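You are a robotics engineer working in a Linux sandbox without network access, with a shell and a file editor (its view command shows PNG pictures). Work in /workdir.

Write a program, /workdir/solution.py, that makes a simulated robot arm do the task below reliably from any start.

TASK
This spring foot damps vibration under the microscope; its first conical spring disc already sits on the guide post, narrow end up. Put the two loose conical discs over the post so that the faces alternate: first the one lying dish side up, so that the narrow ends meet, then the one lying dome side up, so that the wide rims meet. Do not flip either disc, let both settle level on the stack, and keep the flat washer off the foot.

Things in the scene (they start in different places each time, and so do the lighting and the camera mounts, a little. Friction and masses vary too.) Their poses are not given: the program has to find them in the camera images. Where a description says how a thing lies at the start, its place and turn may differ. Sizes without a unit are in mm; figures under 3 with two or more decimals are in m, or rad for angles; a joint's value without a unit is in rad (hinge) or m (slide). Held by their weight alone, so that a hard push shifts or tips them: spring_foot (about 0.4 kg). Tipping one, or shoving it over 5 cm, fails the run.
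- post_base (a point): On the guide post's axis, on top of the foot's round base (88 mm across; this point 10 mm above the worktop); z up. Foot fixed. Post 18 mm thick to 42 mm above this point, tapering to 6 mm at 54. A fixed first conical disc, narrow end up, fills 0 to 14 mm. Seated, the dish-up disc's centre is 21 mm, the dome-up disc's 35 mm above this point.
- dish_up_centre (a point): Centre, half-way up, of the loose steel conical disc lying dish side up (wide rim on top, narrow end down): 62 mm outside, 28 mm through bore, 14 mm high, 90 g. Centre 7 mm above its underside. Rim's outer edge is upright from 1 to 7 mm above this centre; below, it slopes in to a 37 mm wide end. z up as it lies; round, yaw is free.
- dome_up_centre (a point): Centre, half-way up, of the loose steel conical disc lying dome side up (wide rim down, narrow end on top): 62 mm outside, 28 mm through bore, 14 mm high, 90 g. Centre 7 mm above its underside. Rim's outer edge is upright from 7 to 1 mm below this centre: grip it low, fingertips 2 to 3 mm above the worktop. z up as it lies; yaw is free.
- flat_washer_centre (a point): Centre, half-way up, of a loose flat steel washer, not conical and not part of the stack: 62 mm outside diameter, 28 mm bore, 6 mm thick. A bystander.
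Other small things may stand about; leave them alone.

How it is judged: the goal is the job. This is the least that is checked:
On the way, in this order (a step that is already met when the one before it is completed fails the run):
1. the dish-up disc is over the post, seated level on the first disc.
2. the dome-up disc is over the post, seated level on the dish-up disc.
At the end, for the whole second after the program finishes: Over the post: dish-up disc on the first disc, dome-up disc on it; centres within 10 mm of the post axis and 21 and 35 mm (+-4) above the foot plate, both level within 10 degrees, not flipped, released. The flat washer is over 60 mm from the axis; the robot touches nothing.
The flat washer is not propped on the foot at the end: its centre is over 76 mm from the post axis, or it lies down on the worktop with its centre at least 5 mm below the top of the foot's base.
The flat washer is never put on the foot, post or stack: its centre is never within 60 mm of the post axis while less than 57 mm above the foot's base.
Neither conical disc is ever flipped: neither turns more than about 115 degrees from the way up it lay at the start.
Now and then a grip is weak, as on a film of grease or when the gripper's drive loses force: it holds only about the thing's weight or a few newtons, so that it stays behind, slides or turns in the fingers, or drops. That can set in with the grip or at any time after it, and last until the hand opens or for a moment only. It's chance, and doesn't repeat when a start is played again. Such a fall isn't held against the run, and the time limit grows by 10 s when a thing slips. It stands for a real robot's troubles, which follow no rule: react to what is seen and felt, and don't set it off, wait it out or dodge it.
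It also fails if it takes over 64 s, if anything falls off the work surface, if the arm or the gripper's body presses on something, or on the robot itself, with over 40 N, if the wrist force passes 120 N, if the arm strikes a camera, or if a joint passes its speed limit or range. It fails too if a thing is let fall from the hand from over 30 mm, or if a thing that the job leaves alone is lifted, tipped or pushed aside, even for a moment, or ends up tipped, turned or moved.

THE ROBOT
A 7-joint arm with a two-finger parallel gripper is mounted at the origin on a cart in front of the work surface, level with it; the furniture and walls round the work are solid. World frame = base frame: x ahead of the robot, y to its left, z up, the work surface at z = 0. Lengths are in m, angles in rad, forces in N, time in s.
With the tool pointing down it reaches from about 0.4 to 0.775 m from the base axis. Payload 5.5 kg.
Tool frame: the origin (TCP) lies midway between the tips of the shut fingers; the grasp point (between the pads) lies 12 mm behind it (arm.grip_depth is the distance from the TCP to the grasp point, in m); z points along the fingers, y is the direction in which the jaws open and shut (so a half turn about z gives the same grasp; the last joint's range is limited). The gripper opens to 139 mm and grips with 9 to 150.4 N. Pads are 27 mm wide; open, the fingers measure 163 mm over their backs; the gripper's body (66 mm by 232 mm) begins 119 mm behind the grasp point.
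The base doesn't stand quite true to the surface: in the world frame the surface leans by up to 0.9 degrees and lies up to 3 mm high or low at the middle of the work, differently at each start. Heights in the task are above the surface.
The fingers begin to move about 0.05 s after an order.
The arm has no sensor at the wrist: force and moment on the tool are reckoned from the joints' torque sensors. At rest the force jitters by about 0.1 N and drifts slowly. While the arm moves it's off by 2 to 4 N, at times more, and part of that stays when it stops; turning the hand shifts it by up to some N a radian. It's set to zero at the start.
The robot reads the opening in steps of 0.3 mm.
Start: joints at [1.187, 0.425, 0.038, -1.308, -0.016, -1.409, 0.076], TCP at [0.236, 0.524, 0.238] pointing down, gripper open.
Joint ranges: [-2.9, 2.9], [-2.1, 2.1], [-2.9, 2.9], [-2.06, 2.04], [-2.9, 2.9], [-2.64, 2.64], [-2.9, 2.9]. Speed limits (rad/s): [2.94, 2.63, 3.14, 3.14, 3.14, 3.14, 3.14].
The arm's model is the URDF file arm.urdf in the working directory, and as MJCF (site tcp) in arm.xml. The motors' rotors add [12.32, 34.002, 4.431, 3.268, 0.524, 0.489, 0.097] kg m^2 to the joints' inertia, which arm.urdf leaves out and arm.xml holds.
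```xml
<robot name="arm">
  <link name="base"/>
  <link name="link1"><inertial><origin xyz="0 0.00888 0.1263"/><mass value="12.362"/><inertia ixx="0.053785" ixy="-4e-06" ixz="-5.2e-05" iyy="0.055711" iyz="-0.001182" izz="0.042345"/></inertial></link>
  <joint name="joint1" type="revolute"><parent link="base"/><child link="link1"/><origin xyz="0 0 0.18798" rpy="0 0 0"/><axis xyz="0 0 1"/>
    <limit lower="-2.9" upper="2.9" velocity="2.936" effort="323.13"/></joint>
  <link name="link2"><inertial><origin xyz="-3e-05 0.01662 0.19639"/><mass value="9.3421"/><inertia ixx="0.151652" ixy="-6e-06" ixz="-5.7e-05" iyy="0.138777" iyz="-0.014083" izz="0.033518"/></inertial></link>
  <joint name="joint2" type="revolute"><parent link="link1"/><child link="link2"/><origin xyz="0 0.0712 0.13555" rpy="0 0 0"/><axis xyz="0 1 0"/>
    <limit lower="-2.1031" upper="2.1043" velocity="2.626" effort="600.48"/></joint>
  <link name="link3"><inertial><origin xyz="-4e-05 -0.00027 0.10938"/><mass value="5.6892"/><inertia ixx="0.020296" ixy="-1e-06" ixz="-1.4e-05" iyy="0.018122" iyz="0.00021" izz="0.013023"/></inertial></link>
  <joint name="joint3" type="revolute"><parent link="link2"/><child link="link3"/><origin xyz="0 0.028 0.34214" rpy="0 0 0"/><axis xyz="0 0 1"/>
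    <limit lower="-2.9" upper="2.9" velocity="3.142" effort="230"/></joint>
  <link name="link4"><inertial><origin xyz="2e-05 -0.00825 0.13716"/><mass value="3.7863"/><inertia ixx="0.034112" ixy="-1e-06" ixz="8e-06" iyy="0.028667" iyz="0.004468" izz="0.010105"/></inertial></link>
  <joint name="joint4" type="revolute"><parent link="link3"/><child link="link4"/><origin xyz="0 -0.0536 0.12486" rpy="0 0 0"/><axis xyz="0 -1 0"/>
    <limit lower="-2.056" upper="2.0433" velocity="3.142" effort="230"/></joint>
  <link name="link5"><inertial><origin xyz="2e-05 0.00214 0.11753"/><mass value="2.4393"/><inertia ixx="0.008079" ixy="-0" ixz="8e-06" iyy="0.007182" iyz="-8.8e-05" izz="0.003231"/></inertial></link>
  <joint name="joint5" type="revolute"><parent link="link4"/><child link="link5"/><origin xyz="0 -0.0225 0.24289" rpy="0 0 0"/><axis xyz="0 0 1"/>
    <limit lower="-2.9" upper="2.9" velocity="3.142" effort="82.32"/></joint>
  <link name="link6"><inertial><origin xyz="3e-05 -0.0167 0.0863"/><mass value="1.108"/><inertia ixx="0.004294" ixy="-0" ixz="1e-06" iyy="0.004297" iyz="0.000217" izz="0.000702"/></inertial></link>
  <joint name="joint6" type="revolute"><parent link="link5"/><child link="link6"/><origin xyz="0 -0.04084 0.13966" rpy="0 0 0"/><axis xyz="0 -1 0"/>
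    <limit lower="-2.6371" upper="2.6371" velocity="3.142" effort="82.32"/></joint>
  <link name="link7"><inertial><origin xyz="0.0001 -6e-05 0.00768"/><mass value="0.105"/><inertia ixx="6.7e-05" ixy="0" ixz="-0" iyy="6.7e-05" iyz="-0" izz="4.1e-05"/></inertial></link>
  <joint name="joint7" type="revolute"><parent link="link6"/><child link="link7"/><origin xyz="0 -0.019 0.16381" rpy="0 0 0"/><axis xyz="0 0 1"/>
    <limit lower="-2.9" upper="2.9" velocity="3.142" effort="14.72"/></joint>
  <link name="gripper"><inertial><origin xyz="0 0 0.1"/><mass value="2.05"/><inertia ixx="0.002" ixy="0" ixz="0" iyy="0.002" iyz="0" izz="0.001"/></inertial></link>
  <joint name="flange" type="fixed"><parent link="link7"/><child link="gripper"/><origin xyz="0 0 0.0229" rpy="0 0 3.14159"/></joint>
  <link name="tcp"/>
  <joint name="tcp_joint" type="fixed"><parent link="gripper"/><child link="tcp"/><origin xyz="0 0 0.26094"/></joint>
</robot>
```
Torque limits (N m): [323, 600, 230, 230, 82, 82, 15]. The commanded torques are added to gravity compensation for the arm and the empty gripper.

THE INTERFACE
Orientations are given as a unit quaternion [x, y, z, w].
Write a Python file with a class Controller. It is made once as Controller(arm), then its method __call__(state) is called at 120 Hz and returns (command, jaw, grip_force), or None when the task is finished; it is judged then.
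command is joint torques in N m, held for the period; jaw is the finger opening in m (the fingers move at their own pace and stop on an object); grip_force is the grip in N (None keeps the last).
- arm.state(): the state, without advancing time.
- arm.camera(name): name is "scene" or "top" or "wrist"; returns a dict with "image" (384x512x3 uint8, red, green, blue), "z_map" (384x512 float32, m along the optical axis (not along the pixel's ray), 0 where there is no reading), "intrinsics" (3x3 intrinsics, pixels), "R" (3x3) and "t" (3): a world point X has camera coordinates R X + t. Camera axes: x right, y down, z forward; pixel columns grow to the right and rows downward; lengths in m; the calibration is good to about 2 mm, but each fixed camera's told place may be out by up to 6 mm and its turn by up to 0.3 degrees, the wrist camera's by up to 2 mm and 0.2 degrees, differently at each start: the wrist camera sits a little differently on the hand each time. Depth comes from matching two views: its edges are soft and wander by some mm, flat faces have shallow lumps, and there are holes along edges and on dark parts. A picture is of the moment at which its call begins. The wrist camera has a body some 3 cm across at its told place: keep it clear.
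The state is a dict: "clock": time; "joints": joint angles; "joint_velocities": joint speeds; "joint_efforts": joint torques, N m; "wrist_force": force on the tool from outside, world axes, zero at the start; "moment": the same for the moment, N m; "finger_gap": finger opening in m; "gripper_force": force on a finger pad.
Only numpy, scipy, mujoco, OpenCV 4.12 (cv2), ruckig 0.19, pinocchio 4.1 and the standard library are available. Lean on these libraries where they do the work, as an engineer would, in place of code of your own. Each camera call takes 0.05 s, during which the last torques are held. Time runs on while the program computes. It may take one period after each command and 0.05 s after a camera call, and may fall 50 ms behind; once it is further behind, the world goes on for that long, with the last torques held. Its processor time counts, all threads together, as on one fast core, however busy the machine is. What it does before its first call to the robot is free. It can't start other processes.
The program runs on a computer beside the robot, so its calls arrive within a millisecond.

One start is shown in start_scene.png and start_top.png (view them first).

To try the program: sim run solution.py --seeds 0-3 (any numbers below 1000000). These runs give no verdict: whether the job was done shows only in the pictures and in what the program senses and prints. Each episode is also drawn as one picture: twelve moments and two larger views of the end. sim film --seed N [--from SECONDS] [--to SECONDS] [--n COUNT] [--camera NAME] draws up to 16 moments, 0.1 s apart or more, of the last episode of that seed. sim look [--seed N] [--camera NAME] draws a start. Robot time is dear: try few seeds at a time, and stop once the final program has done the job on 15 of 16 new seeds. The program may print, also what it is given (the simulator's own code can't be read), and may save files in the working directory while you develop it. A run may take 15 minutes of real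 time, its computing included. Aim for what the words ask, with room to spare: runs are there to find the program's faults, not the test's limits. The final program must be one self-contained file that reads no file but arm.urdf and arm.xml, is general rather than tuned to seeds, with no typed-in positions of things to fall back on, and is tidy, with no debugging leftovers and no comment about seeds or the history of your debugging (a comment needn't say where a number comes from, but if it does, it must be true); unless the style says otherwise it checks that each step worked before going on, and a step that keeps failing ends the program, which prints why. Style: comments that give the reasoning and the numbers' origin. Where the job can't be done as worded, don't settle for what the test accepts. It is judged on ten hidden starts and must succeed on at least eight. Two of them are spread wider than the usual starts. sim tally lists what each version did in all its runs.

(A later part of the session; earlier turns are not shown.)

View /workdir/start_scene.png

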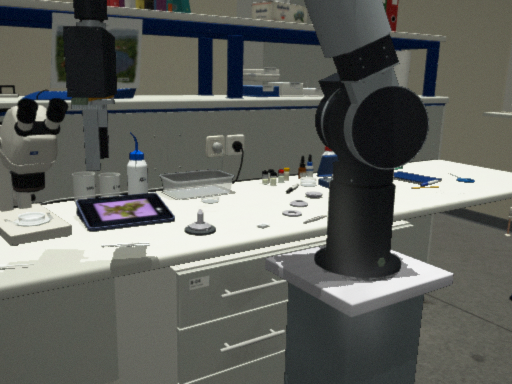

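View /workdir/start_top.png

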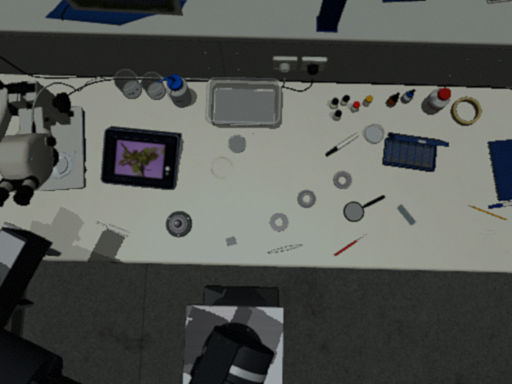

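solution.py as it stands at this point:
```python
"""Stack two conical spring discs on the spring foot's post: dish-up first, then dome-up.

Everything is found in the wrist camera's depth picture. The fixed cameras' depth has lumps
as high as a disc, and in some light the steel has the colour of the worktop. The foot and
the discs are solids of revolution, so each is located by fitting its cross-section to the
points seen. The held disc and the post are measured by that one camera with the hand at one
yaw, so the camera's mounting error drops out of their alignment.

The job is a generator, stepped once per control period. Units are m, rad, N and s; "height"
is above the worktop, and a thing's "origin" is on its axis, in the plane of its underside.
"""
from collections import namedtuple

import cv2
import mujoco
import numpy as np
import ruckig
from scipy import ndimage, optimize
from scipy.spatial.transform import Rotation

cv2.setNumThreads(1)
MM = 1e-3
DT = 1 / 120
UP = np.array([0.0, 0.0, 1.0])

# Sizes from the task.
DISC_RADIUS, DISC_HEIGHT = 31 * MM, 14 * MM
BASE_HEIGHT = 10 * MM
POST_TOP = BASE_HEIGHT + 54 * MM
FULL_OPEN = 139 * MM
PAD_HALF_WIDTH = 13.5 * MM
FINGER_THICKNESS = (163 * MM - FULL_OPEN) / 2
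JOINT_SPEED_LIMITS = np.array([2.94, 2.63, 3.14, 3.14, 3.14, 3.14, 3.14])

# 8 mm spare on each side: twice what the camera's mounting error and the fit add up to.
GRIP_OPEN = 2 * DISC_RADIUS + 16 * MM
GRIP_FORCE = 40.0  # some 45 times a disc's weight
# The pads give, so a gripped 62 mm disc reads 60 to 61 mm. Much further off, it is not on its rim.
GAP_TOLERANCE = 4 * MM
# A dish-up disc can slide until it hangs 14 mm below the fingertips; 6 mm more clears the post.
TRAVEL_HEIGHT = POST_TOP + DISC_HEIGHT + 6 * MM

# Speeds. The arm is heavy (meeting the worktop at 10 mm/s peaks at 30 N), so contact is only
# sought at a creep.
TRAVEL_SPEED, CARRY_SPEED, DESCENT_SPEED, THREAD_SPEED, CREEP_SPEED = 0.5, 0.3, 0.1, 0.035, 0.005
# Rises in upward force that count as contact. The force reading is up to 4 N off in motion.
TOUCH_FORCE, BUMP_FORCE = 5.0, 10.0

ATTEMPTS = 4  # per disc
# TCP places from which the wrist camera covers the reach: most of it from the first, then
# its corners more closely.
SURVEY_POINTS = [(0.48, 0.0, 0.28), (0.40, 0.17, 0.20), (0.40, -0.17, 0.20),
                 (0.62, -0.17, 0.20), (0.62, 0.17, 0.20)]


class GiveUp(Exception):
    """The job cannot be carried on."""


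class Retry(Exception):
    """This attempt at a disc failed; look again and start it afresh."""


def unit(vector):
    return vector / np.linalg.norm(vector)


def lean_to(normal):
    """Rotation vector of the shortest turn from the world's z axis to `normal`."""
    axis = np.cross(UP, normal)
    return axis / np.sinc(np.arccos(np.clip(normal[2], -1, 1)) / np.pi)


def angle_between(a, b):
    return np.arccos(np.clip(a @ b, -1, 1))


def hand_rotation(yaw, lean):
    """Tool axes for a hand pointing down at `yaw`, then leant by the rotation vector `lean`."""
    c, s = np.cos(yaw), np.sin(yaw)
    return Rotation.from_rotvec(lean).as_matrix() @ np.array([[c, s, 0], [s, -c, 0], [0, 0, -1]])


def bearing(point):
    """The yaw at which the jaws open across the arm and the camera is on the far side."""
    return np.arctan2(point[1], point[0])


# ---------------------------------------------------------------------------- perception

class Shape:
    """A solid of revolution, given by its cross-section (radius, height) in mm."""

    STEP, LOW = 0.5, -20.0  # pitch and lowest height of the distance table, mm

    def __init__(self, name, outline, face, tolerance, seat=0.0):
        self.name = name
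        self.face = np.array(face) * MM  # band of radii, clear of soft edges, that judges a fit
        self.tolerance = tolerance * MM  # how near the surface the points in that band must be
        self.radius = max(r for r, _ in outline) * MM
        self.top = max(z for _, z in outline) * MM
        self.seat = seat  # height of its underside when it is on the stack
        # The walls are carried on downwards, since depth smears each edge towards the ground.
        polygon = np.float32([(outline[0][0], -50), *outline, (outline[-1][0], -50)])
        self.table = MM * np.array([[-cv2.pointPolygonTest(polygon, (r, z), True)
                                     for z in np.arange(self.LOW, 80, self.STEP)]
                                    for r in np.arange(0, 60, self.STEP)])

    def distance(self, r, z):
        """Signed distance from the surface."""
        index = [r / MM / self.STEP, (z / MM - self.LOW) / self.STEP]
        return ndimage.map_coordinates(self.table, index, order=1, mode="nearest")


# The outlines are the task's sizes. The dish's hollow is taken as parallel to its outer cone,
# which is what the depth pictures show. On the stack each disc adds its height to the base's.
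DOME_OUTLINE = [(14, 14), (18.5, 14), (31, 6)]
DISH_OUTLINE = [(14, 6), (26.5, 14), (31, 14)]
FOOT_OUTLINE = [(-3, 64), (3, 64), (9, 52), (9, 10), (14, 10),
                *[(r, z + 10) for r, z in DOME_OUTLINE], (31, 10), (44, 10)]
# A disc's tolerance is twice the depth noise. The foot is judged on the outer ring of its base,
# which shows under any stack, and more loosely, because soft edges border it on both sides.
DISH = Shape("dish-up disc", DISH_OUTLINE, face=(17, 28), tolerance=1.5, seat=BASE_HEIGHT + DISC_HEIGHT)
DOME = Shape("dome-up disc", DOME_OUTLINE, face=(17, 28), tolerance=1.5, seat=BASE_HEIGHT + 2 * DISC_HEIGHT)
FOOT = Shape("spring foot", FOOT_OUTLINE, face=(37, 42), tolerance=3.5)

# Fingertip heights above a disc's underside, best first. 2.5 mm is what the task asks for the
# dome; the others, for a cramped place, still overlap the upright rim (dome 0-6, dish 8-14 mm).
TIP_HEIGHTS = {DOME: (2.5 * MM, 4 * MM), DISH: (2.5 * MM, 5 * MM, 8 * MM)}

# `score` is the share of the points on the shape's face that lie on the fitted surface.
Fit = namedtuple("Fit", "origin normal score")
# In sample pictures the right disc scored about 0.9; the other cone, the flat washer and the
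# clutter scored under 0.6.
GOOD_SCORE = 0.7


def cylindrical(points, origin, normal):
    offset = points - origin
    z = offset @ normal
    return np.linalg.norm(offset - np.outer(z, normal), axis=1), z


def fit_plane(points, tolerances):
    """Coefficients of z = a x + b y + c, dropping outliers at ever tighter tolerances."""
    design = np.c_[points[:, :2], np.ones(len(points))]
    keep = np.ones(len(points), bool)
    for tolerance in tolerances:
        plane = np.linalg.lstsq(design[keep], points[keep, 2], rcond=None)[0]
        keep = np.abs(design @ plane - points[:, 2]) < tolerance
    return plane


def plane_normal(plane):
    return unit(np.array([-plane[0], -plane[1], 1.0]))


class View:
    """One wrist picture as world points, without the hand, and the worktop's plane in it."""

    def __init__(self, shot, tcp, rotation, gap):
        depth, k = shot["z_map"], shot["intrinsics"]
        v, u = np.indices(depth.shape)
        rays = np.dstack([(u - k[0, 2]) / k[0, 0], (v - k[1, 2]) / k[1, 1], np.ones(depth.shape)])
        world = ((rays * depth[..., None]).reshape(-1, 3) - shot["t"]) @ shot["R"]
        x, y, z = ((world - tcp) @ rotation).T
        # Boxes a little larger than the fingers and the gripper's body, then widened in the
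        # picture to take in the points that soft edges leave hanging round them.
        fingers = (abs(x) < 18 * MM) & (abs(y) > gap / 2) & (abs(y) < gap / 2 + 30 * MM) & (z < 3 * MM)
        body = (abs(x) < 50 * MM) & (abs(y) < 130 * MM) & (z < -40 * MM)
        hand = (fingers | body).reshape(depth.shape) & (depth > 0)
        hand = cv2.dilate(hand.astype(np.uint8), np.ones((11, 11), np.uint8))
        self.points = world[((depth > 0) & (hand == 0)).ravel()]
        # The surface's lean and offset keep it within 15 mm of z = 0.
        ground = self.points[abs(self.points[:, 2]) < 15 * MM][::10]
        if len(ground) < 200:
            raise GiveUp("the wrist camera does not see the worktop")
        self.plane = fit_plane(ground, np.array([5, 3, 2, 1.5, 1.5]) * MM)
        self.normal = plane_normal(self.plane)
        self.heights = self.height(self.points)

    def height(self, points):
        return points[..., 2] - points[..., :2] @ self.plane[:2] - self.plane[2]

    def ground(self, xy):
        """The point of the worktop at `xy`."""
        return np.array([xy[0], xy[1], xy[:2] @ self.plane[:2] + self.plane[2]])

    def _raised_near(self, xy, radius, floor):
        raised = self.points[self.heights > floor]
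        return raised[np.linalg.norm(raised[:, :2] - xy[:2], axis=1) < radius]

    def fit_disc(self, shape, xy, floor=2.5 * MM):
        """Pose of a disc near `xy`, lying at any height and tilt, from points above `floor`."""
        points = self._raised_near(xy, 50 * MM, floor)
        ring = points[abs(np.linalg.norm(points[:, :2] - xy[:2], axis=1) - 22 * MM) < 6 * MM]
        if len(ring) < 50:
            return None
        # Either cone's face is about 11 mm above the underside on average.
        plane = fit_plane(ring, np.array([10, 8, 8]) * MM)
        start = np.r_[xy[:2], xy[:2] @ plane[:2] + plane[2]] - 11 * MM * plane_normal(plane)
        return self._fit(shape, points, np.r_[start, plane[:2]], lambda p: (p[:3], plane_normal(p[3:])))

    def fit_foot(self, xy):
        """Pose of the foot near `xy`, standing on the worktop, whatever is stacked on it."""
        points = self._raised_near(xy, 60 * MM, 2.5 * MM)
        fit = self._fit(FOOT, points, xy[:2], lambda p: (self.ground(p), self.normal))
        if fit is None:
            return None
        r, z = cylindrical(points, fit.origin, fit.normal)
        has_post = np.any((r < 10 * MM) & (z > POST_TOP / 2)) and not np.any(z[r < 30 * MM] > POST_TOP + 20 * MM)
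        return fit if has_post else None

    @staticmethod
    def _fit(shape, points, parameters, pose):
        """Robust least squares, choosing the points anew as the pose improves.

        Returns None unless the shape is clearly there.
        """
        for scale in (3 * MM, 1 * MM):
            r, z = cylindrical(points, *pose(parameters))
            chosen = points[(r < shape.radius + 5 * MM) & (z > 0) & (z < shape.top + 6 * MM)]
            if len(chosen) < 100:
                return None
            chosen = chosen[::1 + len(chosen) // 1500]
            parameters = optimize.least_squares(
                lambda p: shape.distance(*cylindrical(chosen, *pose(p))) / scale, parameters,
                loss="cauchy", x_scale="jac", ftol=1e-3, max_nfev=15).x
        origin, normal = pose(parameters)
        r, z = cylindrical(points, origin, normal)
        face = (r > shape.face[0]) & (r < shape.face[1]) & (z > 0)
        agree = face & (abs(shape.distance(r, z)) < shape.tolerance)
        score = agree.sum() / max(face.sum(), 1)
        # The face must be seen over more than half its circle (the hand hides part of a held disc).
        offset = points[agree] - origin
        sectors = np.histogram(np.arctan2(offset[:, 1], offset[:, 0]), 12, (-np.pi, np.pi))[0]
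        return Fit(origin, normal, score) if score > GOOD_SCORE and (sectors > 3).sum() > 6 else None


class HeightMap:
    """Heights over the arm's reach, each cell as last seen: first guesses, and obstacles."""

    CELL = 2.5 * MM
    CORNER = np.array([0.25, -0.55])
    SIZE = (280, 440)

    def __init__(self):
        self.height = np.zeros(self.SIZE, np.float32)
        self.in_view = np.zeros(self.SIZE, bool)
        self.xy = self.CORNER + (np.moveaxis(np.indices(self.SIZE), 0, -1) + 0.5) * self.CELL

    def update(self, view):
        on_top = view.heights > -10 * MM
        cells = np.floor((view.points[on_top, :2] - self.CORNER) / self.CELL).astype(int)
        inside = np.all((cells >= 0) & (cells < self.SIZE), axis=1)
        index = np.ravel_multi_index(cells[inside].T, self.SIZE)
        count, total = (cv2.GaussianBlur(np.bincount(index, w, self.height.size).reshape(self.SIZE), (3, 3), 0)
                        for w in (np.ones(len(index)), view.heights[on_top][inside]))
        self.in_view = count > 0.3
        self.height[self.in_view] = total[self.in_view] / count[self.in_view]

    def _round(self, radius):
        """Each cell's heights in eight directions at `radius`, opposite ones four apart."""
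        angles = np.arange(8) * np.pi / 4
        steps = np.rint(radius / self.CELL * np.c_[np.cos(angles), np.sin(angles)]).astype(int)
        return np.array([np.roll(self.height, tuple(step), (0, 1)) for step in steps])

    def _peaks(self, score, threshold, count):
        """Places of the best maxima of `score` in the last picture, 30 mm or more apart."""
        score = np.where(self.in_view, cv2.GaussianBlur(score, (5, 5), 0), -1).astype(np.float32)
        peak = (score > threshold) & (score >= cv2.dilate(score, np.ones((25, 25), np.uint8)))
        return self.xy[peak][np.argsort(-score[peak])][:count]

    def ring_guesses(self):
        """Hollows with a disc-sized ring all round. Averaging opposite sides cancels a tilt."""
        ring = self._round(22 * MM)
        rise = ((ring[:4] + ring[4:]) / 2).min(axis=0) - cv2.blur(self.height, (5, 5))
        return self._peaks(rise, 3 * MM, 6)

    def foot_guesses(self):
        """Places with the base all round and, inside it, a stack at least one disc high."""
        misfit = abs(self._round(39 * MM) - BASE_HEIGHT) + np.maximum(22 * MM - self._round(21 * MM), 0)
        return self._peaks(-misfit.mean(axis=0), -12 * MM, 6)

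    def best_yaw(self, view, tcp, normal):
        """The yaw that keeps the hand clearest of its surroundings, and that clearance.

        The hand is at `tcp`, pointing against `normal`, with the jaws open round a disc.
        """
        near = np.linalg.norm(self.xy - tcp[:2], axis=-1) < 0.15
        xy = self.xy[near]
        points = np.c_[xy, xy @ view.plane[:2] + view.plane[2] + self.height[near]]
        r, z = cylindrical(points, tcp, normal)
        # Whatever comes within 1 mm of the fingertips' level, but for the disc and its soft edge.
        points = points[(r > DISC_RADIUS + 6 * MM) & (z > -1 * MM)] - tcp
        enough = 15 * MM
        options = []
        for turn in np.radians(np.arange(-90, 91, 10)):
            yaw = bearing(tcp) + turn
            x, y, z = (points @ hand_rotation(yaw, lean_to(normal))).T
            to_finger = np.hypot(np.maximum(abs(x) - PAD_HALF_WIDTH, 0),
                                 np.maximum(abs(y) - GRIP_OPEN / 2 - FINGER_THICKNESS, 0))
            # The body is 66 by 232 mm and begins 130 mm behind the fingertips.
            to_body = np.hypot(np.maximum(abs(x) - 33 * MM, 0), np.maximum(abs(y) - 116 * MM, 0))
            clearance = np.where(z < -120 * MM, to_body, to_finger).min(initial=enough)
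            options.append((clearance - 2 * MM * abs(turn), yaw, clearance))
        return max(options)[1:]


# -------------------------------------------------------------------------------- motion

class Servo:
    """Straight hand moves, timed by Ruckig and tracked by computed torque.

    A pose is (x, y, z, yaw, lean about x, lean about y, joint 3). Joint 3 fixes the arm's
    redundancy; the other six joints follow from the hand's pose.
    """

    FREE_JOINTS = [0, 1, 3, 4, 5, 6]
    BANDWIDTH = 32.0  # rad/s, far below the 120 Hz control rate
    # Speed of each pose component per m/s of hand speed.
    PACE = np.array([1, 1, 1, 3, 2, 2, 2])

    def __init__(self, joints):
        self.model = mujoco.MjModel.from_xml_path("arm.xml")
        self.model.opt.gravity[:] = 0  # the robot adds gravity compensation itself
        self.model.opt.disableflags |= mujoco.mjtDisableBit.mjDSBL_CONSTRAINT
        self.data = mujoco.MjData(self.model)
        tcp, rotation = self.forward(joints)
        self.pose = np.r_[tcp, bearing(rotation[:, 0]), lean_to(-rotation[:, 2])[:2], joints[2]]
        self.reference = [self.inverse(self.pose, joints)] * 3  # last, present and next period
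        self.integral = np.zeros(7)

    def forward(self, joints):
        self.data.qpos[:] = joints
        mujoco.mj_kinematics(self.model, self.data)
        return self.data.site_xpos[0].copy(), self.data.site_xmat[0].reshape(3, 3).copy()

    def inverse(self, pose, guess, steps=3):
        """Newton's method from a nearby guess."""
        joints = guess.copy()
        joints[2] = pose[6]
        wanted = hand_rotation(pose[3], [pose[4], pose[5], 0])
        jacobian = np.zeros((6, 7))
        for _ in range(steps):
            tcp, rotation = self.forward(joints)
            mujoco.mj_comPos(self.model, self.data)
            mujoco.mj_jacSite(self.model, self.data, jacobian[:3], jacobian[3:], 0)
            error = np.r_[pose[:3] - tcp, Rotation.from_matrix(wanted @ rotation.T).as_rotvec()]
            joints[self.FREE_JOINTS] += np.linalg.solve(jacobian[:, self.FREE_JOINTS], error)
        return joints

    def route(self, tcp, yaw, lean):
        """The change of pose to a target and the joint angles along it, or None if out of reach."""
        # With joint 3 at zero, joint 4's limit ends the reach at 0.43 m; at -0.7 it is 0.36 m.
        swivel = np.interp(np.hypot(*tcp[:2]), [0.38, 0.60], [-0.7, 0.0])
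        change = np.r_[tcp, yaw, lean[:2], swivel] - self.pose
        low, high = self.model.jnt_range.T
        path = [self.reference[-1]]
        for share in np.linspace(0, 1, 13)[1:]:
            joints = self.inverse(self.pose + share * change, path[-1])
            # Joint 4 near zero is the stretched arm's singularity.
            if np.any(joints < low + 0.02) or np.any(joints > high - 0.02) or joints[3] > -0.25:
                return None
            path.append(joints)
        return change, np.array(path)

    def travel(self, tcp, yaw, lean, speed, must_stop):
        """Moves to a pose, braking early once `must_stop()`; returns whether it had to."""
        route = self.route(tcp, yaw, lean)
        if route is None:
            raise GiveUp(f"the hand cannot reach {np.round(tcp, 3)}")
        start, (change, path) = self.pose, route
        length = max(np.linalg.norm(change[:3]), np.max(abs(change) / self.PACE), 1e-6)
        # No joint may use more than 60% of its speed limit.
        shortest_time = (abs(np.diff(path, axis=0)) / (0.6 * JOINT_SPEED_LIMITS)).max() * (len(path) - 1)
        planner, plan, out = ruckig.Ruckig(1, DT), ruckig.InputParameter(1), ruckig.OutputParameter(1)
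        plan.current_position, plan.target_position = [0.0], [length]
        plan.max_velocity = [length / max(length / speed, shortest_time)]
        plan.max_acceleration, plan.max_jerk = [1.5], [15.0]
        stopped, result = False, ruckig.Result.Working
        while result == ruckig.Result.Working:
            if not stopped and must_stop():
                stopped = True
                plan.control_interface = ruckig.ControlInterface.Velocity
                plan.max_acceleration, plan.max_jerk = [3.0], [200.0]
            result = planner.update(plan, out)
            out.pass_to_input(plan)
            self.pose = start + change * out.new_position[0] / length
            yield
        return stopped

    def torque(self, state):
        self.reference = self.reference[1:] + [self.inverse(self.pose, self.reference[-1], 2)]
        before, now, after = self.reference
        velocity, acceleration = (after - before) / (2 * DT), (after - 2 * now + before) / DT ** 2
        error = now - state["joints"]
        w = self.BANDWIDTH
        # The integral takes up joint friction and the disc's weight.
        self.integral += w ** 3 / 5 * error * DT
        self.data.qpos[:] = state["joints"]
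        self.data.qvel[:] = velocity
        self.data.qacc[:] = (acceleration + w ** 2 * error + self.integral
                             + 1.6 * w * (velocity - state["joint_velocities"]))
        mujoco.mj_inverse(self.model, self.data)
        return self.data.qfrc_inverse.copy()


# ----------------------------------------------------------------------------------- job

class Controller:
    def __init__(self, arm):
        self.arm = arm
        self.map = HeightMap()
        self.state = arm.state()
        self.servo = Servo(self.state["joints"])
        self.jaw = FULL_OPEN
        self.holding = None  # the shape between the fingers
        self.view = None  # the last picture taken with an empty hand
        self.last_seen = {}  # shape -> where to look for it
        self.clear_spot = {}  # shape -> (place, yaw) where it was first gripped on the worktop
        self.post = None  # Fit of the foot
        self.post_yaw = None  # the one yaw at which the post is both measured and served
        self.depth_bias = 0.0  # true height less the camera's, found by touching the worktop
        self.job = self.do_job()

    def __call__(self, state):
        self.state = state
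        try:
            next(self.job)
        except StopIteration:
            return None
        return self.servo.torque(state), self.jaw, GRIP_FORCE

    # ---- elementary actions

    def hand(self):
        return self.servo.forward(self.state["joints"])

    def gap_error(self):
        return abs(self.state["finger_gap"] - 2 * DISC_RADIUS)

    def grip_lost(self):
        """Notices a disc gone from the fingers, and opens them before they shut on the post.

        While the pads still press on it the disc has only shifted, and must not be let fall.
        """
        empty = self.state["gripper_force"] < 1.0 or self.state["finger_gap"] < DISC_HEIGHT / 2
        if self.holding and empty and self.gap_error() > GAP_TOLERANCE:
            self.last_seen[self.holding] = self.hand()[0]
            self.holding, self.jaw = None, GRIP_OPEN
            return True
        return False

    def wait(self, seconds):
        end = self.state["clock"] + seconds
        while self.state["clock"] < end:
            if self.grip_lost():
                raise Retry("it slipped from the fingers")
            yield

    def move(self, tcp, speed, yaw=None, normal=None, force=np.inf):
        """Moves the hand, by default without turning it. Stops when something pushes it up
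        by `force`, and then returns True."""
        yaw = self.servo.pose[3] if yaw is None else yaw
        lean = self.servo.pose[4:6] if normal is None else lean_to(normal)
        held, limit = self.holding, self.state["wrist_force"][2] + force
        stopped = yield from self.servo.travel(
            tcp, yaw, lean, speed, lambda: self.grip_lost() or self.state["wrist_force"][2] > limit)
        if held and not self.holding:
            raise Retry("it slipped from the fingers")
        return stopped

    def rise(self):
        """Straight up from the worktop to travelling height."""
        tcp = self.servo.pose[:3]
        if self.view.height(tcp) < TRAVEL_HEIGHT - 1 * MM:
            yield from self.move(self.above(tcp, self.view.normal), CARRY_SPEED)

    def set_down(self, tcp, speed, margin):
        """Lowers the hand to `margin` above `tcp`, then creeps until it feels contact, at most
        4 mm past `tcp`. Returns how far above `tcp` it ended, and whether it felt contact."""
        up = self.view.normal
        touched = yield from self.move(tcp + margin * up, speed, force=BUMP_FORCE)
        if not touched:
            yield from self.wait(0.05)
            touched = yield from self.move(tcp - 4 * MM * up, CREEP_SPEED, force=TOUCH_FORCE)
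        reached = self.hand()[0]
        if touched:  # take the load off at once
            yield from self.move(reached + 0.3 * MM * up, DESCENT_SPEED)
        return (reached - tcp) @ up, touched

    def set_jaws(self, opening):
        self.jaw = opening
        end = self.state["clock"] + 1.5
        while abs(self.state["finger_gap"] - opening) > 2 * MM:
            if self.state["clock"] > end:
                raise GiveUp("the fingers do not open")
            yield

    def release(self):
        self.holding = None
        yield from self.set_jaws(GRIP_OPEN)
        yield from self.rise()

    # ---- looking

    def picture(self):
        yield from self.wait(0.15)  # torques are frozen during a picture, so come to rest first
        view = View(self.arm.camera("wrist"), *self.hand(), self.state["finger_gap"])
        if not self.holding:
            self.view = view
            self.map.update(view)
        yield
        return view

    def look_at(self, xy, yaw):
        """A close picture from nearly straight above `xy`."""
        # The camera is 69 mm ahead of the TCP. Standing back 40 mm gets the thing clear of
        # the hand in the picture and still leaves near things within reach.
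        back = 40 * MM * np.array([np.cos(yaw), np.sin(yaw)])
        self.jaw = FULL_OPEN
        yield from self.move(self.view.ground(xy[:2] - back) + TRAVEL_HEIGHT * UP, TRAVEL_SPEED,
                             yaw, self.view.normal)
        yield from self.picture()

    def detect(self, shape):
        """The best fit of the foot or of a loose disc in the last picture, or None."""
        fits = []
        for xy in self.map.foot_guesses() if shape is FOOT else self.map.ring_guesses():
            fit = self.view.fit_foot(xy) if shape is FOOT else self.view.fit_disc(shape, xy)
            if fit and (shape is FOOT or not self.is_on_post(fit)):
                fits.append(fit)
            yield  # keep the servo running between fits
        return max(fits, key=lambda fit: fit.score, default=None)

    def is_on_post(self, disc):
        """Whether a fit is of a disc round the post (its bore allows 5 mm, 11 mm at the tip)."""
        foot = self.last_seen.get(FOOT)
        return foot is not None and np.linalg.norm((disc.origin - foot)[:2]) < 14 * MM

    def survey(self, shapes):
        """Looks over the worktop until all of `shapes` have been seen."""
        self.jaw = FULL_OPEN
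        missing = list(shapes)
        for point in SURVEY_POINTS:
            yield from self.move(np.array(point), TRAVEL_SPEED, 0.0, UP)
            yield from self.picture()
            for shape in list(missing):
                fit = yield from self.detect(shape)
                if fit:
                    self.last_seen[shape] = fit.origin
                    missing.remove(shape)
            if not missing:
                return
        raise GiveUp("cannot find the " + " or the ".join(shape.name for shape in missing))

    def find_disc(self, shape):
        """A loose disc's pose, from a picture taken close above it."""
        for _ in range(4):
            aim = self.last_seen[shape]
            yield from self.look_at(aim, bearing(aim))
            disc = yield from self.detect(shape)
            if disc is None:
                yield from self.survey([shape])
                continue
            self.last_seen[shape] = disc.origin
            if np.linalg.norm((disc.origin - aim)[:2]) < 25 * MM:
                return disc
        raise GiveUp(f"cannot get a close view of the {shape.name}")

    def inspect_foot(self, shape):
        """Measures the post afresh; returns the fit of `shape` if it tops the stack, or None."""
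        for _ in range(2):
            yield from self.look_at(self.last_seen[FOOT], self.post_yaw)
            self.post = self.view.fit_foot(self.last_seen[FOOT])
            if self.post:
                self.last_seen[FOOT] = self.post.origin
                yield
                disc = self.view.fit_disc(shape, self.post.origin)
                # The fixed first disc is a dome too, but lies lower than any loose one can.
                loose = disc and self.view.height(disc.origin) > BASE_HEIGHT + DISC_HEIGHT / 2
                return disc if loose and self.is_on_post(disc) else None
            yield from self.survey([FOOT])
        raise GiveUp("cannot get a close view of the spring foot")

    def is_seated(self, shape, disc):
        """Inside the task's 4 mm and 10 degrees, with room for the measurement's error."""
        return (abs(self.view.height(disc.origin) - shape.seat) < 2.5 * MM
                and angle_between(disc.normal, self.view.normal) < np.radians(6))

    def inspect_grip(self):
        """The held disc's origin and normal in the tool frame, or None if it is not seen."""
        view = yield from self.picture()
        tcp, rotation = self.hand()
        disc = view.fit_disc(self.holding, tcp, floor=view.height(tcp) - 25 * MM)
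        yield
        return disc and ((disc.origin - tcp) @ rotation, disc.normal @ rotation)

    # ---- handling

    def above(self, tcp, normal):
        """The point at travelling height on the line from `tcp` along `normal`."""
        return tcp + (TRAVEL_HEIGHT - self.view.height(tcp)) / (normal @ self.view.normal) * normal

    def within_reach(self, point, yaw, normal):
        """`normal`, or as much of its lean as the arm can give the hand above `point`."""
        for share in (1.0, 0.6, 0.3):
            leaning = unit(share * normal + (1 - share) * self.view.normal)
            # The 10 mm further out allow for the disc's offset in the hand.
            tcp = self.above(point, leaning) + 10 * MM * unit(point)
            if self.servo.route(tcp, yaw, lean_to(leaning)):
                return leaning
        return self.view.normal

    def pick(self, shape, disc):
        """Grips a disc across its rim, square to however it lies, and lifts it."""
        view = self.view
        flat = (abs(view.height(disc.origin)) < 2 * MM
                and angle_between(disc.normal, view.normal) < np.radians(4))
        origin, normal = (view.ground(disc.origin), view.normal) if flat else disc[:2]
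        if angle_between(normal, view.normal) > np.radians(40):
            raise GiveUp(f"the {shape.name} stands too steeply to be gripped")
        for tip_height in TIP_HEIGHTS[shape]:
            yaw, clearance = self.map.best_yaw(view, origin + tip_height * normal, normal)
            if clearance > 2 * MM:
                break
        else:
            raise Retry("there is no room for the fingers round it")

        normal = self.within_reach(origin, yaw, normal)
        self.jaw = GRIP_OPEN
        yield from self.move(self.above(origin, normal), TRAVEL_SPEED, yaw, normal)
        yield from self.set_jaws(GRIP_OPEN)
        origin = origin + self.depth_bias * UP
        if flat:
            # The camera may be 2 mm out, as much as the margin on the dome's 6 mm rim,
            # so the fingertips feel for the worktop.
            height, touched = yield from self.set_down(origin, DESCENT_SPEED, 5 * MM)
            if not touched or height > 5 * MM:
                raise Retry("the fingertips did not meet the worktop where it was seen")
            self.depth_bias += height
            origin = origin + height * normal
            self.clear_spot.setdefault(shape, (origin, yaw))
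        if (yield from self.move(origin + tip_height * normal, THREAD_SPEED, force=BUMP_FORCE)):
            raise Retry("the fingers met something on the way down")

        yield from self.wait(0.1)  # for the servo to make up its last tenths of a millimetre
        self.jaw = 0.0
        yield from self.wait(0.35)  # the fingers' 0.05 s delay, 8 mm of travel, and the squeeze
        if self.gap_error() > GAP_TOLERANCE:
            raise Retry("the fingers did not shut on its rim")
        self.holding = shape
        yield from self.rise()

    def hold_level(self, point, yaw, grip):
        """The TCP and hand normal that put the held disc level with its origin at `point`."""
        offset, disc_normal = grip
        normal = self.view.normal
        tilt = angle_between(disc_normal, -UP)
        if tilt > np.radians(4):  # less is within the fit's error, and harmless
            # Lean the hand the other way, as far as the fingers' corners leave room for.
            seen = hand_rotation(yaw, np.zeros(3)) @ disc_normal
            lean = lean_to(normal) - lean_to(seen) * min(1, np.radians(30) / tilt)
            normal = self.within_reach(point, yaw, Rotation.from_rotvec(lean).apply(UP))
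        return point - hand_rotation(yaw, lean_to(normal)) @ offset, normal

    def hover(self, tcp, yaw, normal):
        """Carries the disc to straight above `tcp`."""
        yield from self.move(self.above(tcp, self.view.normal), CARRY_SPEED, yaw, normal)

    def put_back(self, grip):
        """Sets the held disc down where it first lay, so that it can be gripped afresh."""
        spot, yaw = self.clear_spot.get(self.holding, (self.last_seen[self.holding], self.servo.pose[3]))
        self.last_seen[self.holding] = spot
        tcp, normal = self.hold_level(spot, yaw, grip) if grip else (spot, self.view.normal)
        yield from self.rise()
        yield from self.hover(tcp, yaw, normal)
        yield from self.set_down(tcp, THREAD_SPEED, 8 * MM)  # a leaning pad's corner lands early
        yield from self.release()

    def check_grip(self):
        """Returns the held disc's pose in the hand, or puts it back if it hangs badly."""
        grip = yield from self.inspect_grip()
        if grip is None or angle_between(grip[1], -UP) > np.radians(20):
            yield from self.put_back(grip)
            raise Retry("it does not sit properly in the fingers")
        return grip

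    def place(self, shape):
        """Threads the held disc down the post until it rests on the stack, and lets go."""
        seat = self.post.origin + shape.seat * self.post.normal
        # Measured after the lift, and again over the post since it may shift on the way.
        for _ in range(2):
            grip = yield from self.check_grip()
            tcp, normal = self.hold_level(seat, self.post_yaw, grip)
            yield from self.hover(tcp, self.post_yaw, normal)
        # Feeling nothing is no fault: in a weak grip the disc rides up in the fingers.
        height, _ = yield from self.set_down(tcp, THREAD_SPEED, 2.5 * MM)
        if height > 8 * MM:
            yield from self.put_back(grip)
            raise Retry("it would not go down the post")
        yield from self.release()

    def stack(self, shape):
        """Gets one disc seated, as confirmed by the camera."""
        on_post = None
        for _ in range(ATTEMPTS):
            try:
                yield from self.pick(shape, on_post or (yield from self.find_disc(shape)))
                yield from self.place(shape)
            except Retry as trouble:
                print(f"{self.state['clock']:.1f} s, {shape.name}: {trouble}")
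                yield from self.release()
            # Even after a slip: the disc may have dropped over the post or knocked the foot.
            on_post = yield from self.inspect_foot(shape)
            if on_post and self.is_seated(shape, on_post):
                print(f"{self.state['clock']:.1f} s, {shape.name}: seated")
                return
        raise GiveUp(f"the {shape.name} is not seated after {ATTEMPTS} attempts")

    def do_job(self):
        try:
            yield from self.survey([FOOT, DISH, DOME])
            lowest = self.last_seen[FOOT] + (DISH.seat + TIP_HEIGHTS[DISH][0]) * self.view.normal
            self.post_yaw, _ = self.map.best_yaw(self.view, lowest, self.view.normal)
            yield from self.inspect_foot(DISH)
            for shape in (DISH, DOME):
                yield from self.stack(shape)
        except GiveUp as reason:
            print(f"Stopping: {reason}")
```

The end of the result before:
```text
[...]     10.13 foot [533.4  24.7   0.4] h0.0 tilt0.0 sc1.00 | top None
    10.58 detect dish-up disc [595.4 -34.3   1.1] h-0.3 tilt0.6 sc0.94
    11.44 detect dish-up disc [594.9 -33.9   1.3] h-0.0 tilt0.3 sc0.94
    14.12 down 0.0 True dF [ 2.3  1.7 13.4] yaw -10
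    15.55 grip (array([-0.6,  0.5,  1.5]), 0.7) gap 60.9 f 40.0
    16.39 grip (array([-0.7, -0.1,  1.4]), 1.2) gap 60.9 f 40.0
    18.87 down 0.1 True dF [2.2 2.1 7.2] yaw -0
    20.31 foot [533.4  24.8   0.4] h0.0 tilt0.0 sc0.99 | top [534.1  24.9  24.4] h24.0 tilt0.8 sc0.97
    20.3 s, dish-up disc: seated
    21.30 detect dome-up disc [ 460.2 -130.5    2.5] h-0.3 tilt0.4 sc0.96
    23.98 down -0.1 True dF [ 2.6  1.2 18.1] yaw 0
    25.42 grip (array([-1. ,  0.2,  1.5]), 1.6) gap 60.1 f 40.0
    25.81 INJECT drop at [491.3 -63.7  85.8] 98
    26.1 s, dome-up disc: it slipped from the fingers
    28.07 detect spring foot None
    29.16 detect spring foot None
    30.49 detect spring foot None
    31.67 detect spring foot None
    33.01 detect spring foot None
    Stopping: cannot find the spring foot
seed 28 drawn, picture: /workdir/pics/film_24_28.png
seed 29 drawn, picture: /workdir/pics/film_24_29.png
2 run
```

```bash
cd /workdir; sim film --seed 28 --from 29.2 --to 31.1 --n 12 --camera wrist; sim film --seed 29 --from 25.7 --to 27.2 --n 12 --camera wrist; ls logs; mkdir -p keep; cp $(ls logs/*.pkl | tail -2) keep/; python3 - <<'E'
import pickle,glob,cv2,numpy as np
rows=[]
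for f,idx in zip(sorted(glob.glob('keep/*.pkl')),((-2,-1),(-6,-5))):
    V=pickle.load(open(f,'rb'));print(len(V))
    rows.append(np.hstack([cv2.resize(V[i][0]['image'][60:250,130:400,::-1],None,fx=3,fy=3) for i in idx]))
cv2.imwrite('v.png',np.vstack(rows))
E
```

View /workdir/v.png

```text
picture: /workdir/pics/part_1_28.png
picture: /workdir/pics/part_2_29.png
217572445.npy
217572446.pkl
217573080.npy
217573082.pkl
217574574.npy
217574576.pkl
217576425.npy
217576427.pkl
217757174.npy
217757180.pkl
217853730.npy
217853732.pkl
217915709.npy
217915711.pkl
218017305.npy
218017307.pkl
218230280.npy
218230284.pkl
218251092.npy
218251093.pkl
218303796.npy
218303798.pkl
218322882.npy
218322883.pkl
218440241.npy
218440243.pkl
218520048.npy
218520052.pkl
218527036.npy
218527038.pkl
14
18
```

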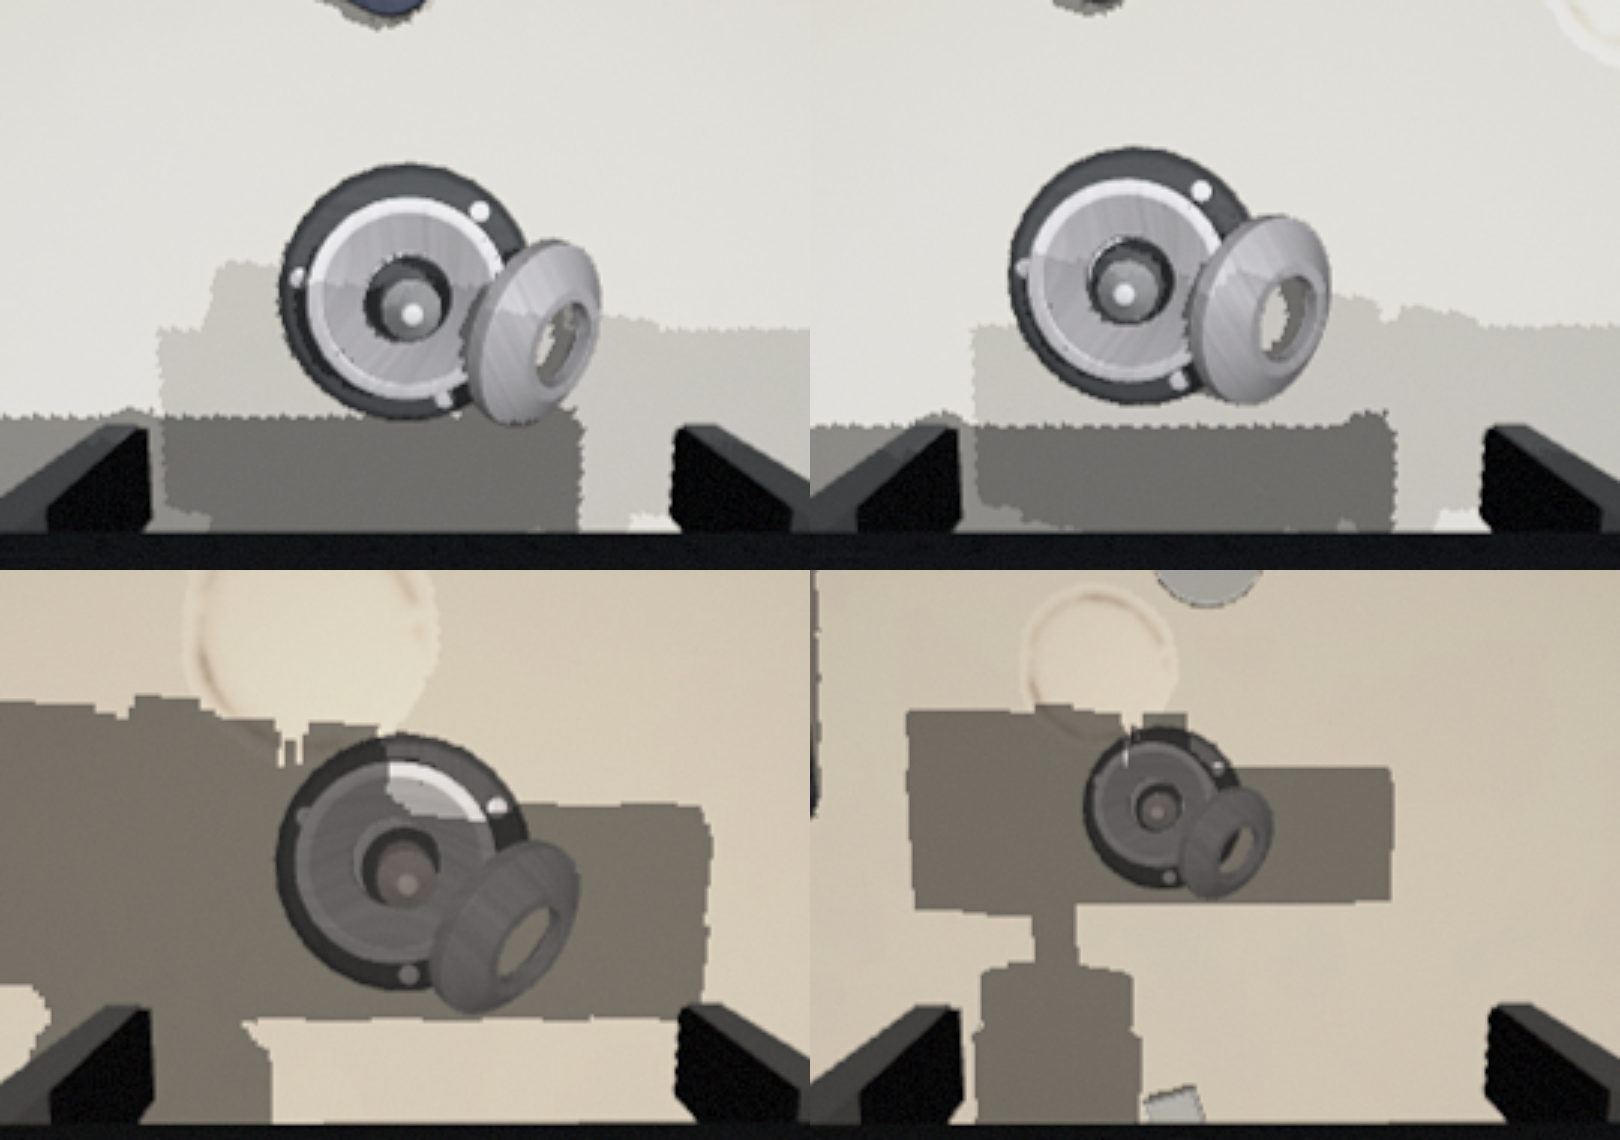

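```bash
cd /workdir; python3 - <<'E'
s=open('solution.py').read()
def R(a,b):
    global s
    assert s.count(a)==1,a
    s=s.replace(a,b)
R("face, tolerance, seat=0.0):","face, tolerance, min_score, seat=0.0):")
R("band must be\n","band must be\n        self.min_score = min_score  # the share of them that must be so near\n")
a=s.index("# A disc's tolerance");b=s.index("# Fingertip heights")
s=s[:a]+'''# A disc's tolerance is twice the depth noise. In close pictures the right disc then scored over
# 0.9, while the other cone, the flat washer and the clutter scored under 0.6.
DISH = Shape("dish-up disc", DISH_OUTLINE, face=(17, 28), tolerance=1.5, min_score=0.7,
             seat=BASE_HEIGHT + DISC_HEIGHT)
DOME = Shape("dome-up disc", DOME_OUTLINE, face=(17, 28), tolerance=1.5, min_score=0.7,
             seat=BASE_HEIGHT + 2 * DISC_HEIGHT)
# The foot is judged on the outer ring of its base, which shows under any stack. Soft edges border
# that ring, and a fallen disc may cover a third of it, hence the looser limits.
FOOT = Shape("spring foot", FOOT_OUTLINE, face=(37, 42), tolerance=3.5, min_score=0.5)

'''+s[b:]
R('''# In sample pictures the right disc scored about 0.9; the other cone, the flat washer and the
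# clutter scored under 0.6.
GOOD_SCORE = 0.7
''','')
R("score > GOOD_SCORE","score > shape.min_score")
R("-misfit.mean(axis=0), -12 * MM, 6)","-np.median(misfit, axis=0), -10 * MM, 6)")
R('''    def best_yaw(self, view, tcp, normal):''','''    def best_yaw(self, view, tcp, normal, disc_normal):''')
R('''            x, y, z = (points @ hand_rotation(yaw, lean_to(normal))).T
''','''            rotation = hand_rotation(yaw, lean_to(normal))
            if abs(rotation[:, 1] @ disc_normal) > np.sin(np.radians(6)):
                continue  # the pads would not meet the rim squarely
            x, y, z = (points @ rotation).T
''')
R("return max(options)[1:]","return max(options, default=(0, 0, 0))[1:]")
R("self.map.best_yaw(self.view, lowest, self.view.normal)","self.map.best_yaw(self.view, lowest, self.view.normal, self.view.normal)")
a=s.index("    def within_reach");b=s.index("        yield from self.set_jaws(GRIP_OPEN)\n        origin = origin +")
s=s[:a]+'''    def leanings(self, normal):
        """Hand normals from the nearest to `normal` back to upright, to try in turn.

        A lean costs reach, and at 30 degrees a pad's corner already dips 7 mm.
        """
        upright = lean_to(self.view.normal)
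        lean = lean_to(normal) - upright
        for limit in np.radians([30, 20, 10, 0]):
            share = min(1, limit / max(np.linalg.norm(lean), 1e-9))
            yield Rotation.from_rotvec(upright + share * lean).apply(UP)

    def can_reach(self, tcp, yaw, normal):
        """Judged at travelling height, where a leaning hand is furthest out."""
        return self.servo.route(self.above(tcp, normal), yaw, lean_to(normal)) is not None

    def plan_grip(self, shape, origin, disc_normal):
        """Fingertip height, yaw and hand normal for a grip that has room and is within reach."""
        for normal in self.leanings(disc_normal):
            for tip_height in TIP_HEIGHTS[shape]:
                tcp = origin + tip_height * disc_normal
                yaw, clearance = self.map.best_yaw(self.view, tcp, normal, disc_normal)
                if clearance > 2 * MM and self.can_reach(tcp, yaw, normal):
                    return tip_height, yaw, normal
        raise Retry("no grip on it has room and is within reach")

    def pick(self, shape, disc):
        """Grips a disc across its rim, however it lies, and lifts it."""
        view = self.view
        flat = (abs(view.height(disc.origin)) < 2 * MM
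                and angle_between(disc.normal, view.normal) < np.radians(4))
        origin, disc_normal = (view.ground(disc.origin), view.normal) if flat else disc[:2]
        tip_height, yaw, normal = self.plan_grip(shape, origin, disc_normal)
        self.jaw = GRIP_OPEN
        yield from self.move(self.above(origin + tip_height * disc_normal, normal), TRAVEL_SPEED, yaw, normal)
'''+s[b:]
R("self.move(origin + tip_height * normal, THREAD","self.move(origin + tip_height * disc_normal, THREAD")
a=s.index("        offset, disc_normal = grip");b=s.index("    def hover")
s=s[:a]+'''        offset, disc_normal = grip
        lean = lean_to(self.view.normal)
        if angle_between(disc_normal, -UP) > np.radians(4):  # less is harmless, and partly noise
            lean = lean - lean_to(hand_rotation(yaw, np.zeros(3)) @ disc_normal)
        for normal in self.leanings(Rotation.from_rotvec(lean).apply(UP)):
            tcp = point - hand_rotation(yaw, lean_to(normal)) @ offset
            if self.can_reach(tcp, yaw, normal):
                break
        return tcp, normal

'''+s[b:]
R("grip[1], -UP) > np.radians(20)","grip[1], -UP) > np.radians(25)")
open('solution.py','w').write(s)
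E
cat > off3.py <<'E'
import pickle,glob,numpy as np,solution as S
np.set_printoptions(precision=0,suppress=True,linewidth=220)
for f in sorted(glob.glob('logs/*.pkl')):
    out=[]
    for a in pickle.load(open(f,'rb')):
        if a[3]<.07: continue
        v=S.View(*a);m=S.HeightMap();m.update(v)
        out+=['%d,%d:%.2f'%(*(r.origin[:2]*1e3),r.score) for r in map(v.fit_foot,m.foot_guesses()) if r]
    print(*out)
E
OMP_NUM_THREADS=1 python3 off3.py; (cat solution.py logtail.py; echo "DROP=(0.062,0.10)"; cat faulttail.py) > fault1.py; sim run fault1.py --seeds 28-29 | grep -A40 -E "^seed|INJECT drop" | awk '/^seed|peaks/{print;p=0} /dish-up disc: seated/{p=1} p'
```

```text
608,35:1.00 609,35:1.00 610,37:1.00 608,35:0.99 608,36:0.96
507,42:0.99 508,43:1.00 507,43:1.00 508,43:0.93
567,113:1.00 568,112:1.00 568,112:0.99 568,113:0.95 568,112:0.95
565,63:1.00 566,64:0.99 565,63:1.00 564,63:0.99 565,63:0.97
541,122:1.00 542,122:1.00 542,122:1.00 542,123:1.00 542,123:1.00 541,122:1.00 542,123:0.87 541,124:0.88 541,124:0.84 542,124:0.87 542,124:0.85 541,124:0.94
546,49:0.98 546,49:1.00 546,50:1.00 546,50:1.00 546,51:1.00 546,50:1.00 546,51:0.95 546,50:0.89
440,226:0.99 441,226:1.00 441,225:0.89 441,226:0.86
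562,92:0.99 562,92:1.00 562,93:1.00 563,93:0.92 562,92:0.91 562,93:0.92 562,92:0.91
458,144:0.98 459,143:1.00 459,143:1.00 458,143:0.99 459,144:0.99 459,144:0.95
534,66:0.96 534,66:1.00
424,106:0.99 425,106:1.00
534,66:0.96 534,66:1.00 534,65:0.97
424,106:0.99 425,106:1.00 426,106:0.99 426,105:1.00 426,106:0.97
448,184:0.99 448,184:1.00 448,184:1.00 447,184:1.00 448,185:0.99 446,184:0.99 448,182:0.72 448,183:0.70
533,23:0.97 533,24:1.00 533,24:1.00 533,24:1.00 533,24:0.99 533,26:0.94 532,23:0.72 532,22:0.54 533,23:0.67 532,24:0.55
seed 28: ran (42.46 s)
  peaks (forces smoothed over 0.04 s; joint_speed as a share of its limit): {'wrist_N': 8.07, 'joint_speed': 0.59}
    21.8 s, dish-up disc: seated
    23.25 detect dome-up disc [ 498.3 -236.9    2.3] h-0.2 tilt0.4 sc0.96
    25.90 down 0.1 True dF [1.7 1.2 9.6] yaw -0
    27.33 grip (array([-1.3, -0.7,  2.8]), 2.0) gap 59.8 f 40.0
    28.57 INJECT drop at [460.7  86.1  85.4] 100
    28.9 s, dome-up disc: it slipped from the fingers
    29.81 foot [448.1 183.9   2.8] h0.0 tilt0.0 sc0.75 | top None
    30.43 detect dome-up disc [458.9 119.6   7.6] h4.8 tilt11.2 sc0.97
    31.08 detect dome-up disc [458.8 119.9   7.8] h5.0 tilt10.5 sc0.97
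    35.89 grip (array([-0.7, -1.1,  2.6]), 1.1) gap 60.1 f 40.0
    37.62 grip (array([-1.1, -1.1,  2.5]), 1.0) gap 60.1 f 40.0
    39.77 down -0.4 True dF [2.  1.8 8.1] yaw 0
    41.16 foot [448.  185.1   2.8] h0.0 tilt0.0 sc0.87 | top [448.6 184.5  40.4] h37.7 tilt0.7 sc0.98
    41.2 s, dome-up disc: seated
seed 29: ran (52.93 s, 0.05 s of it while the program computed)
  peaks (forces smoothed over 0.04 s; joint_speed as a share of its limit): {'wrist_N': 11.41, 'joint_speed': 0.6}
    20.3 s, dish-up disc: seated
    21.25 detect dome-up disc [ 459.9 -130.3    2.4] h-0.4 tilt0.9 sc0.95
    23.92 down -0.0 True dF [ 1.6  1.3 16.6] yaw 0
    25.35 grip (array([-0.5,  0.3,  1.5]), 1.2) gap 60.1 f 40.0
    25.74 INJECT drop at [491.  -63.5  85.8] 98
    26.1 s, dome-up disc: it slipped from the fingers
    26.94 foot [532.5  22.9   0.4] h-0.0 tilt0.0 sc0.73 | top None
    27.59 detect dome-up disc [515.2  -7.5  23. ] h22.1 tilt47.0 sc0.90
    31.3 s, dome-up disc: the fingers did not shut on its rim
    33.43 foot [533.2  25.6   0.4] h-0.0 tilt0.0 sc0.64 | top None
    34.10 detect dome-up disc [514.6  -9.9  21.5] h20.6 tilt45.6 sc0.93
    38.2 s, dome-up disc: it slipped from the fingers
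    40.41 foot [534.7  30.8   0.3] h0.0 tilt0.0 sc0.89 | top None
    41.09 detect dome-up disc [553.4 -46.5   1.3] h-0.2 tilt0.3 sc0.96
    41.86 detect dome-up disc [552.7 -46.3   1.3] h-0.2 tilt0.3 sc0.95
    45.02 down 0.0 True dF [2.7 1.6 9.1] yaw -50
    46.44 grip (array([-1.7,  0.4,  1.4]), 1.5) gap 60.1 f 40.0
    48.08 grip (array([-1.4,  0.4,  1.6]), 1.6) gap 60.1 f 40.0
    50.23 down -0.3 True dF [1.8 1.5 8.4] yaw -1
    51.62 foot [534.5  31.1   0.3] h-0.0 tilt0.0 sc0.86 | top [535.   32.   38.1] h37.8 tilt1.1 sc0.97
    51.6 s, dome-up disc: seated
seed 28 drawn, picture: /workdir/pics/film_26_28.png
seed 29 drawn, picture: /workdir/pics/film_26_29.png
```

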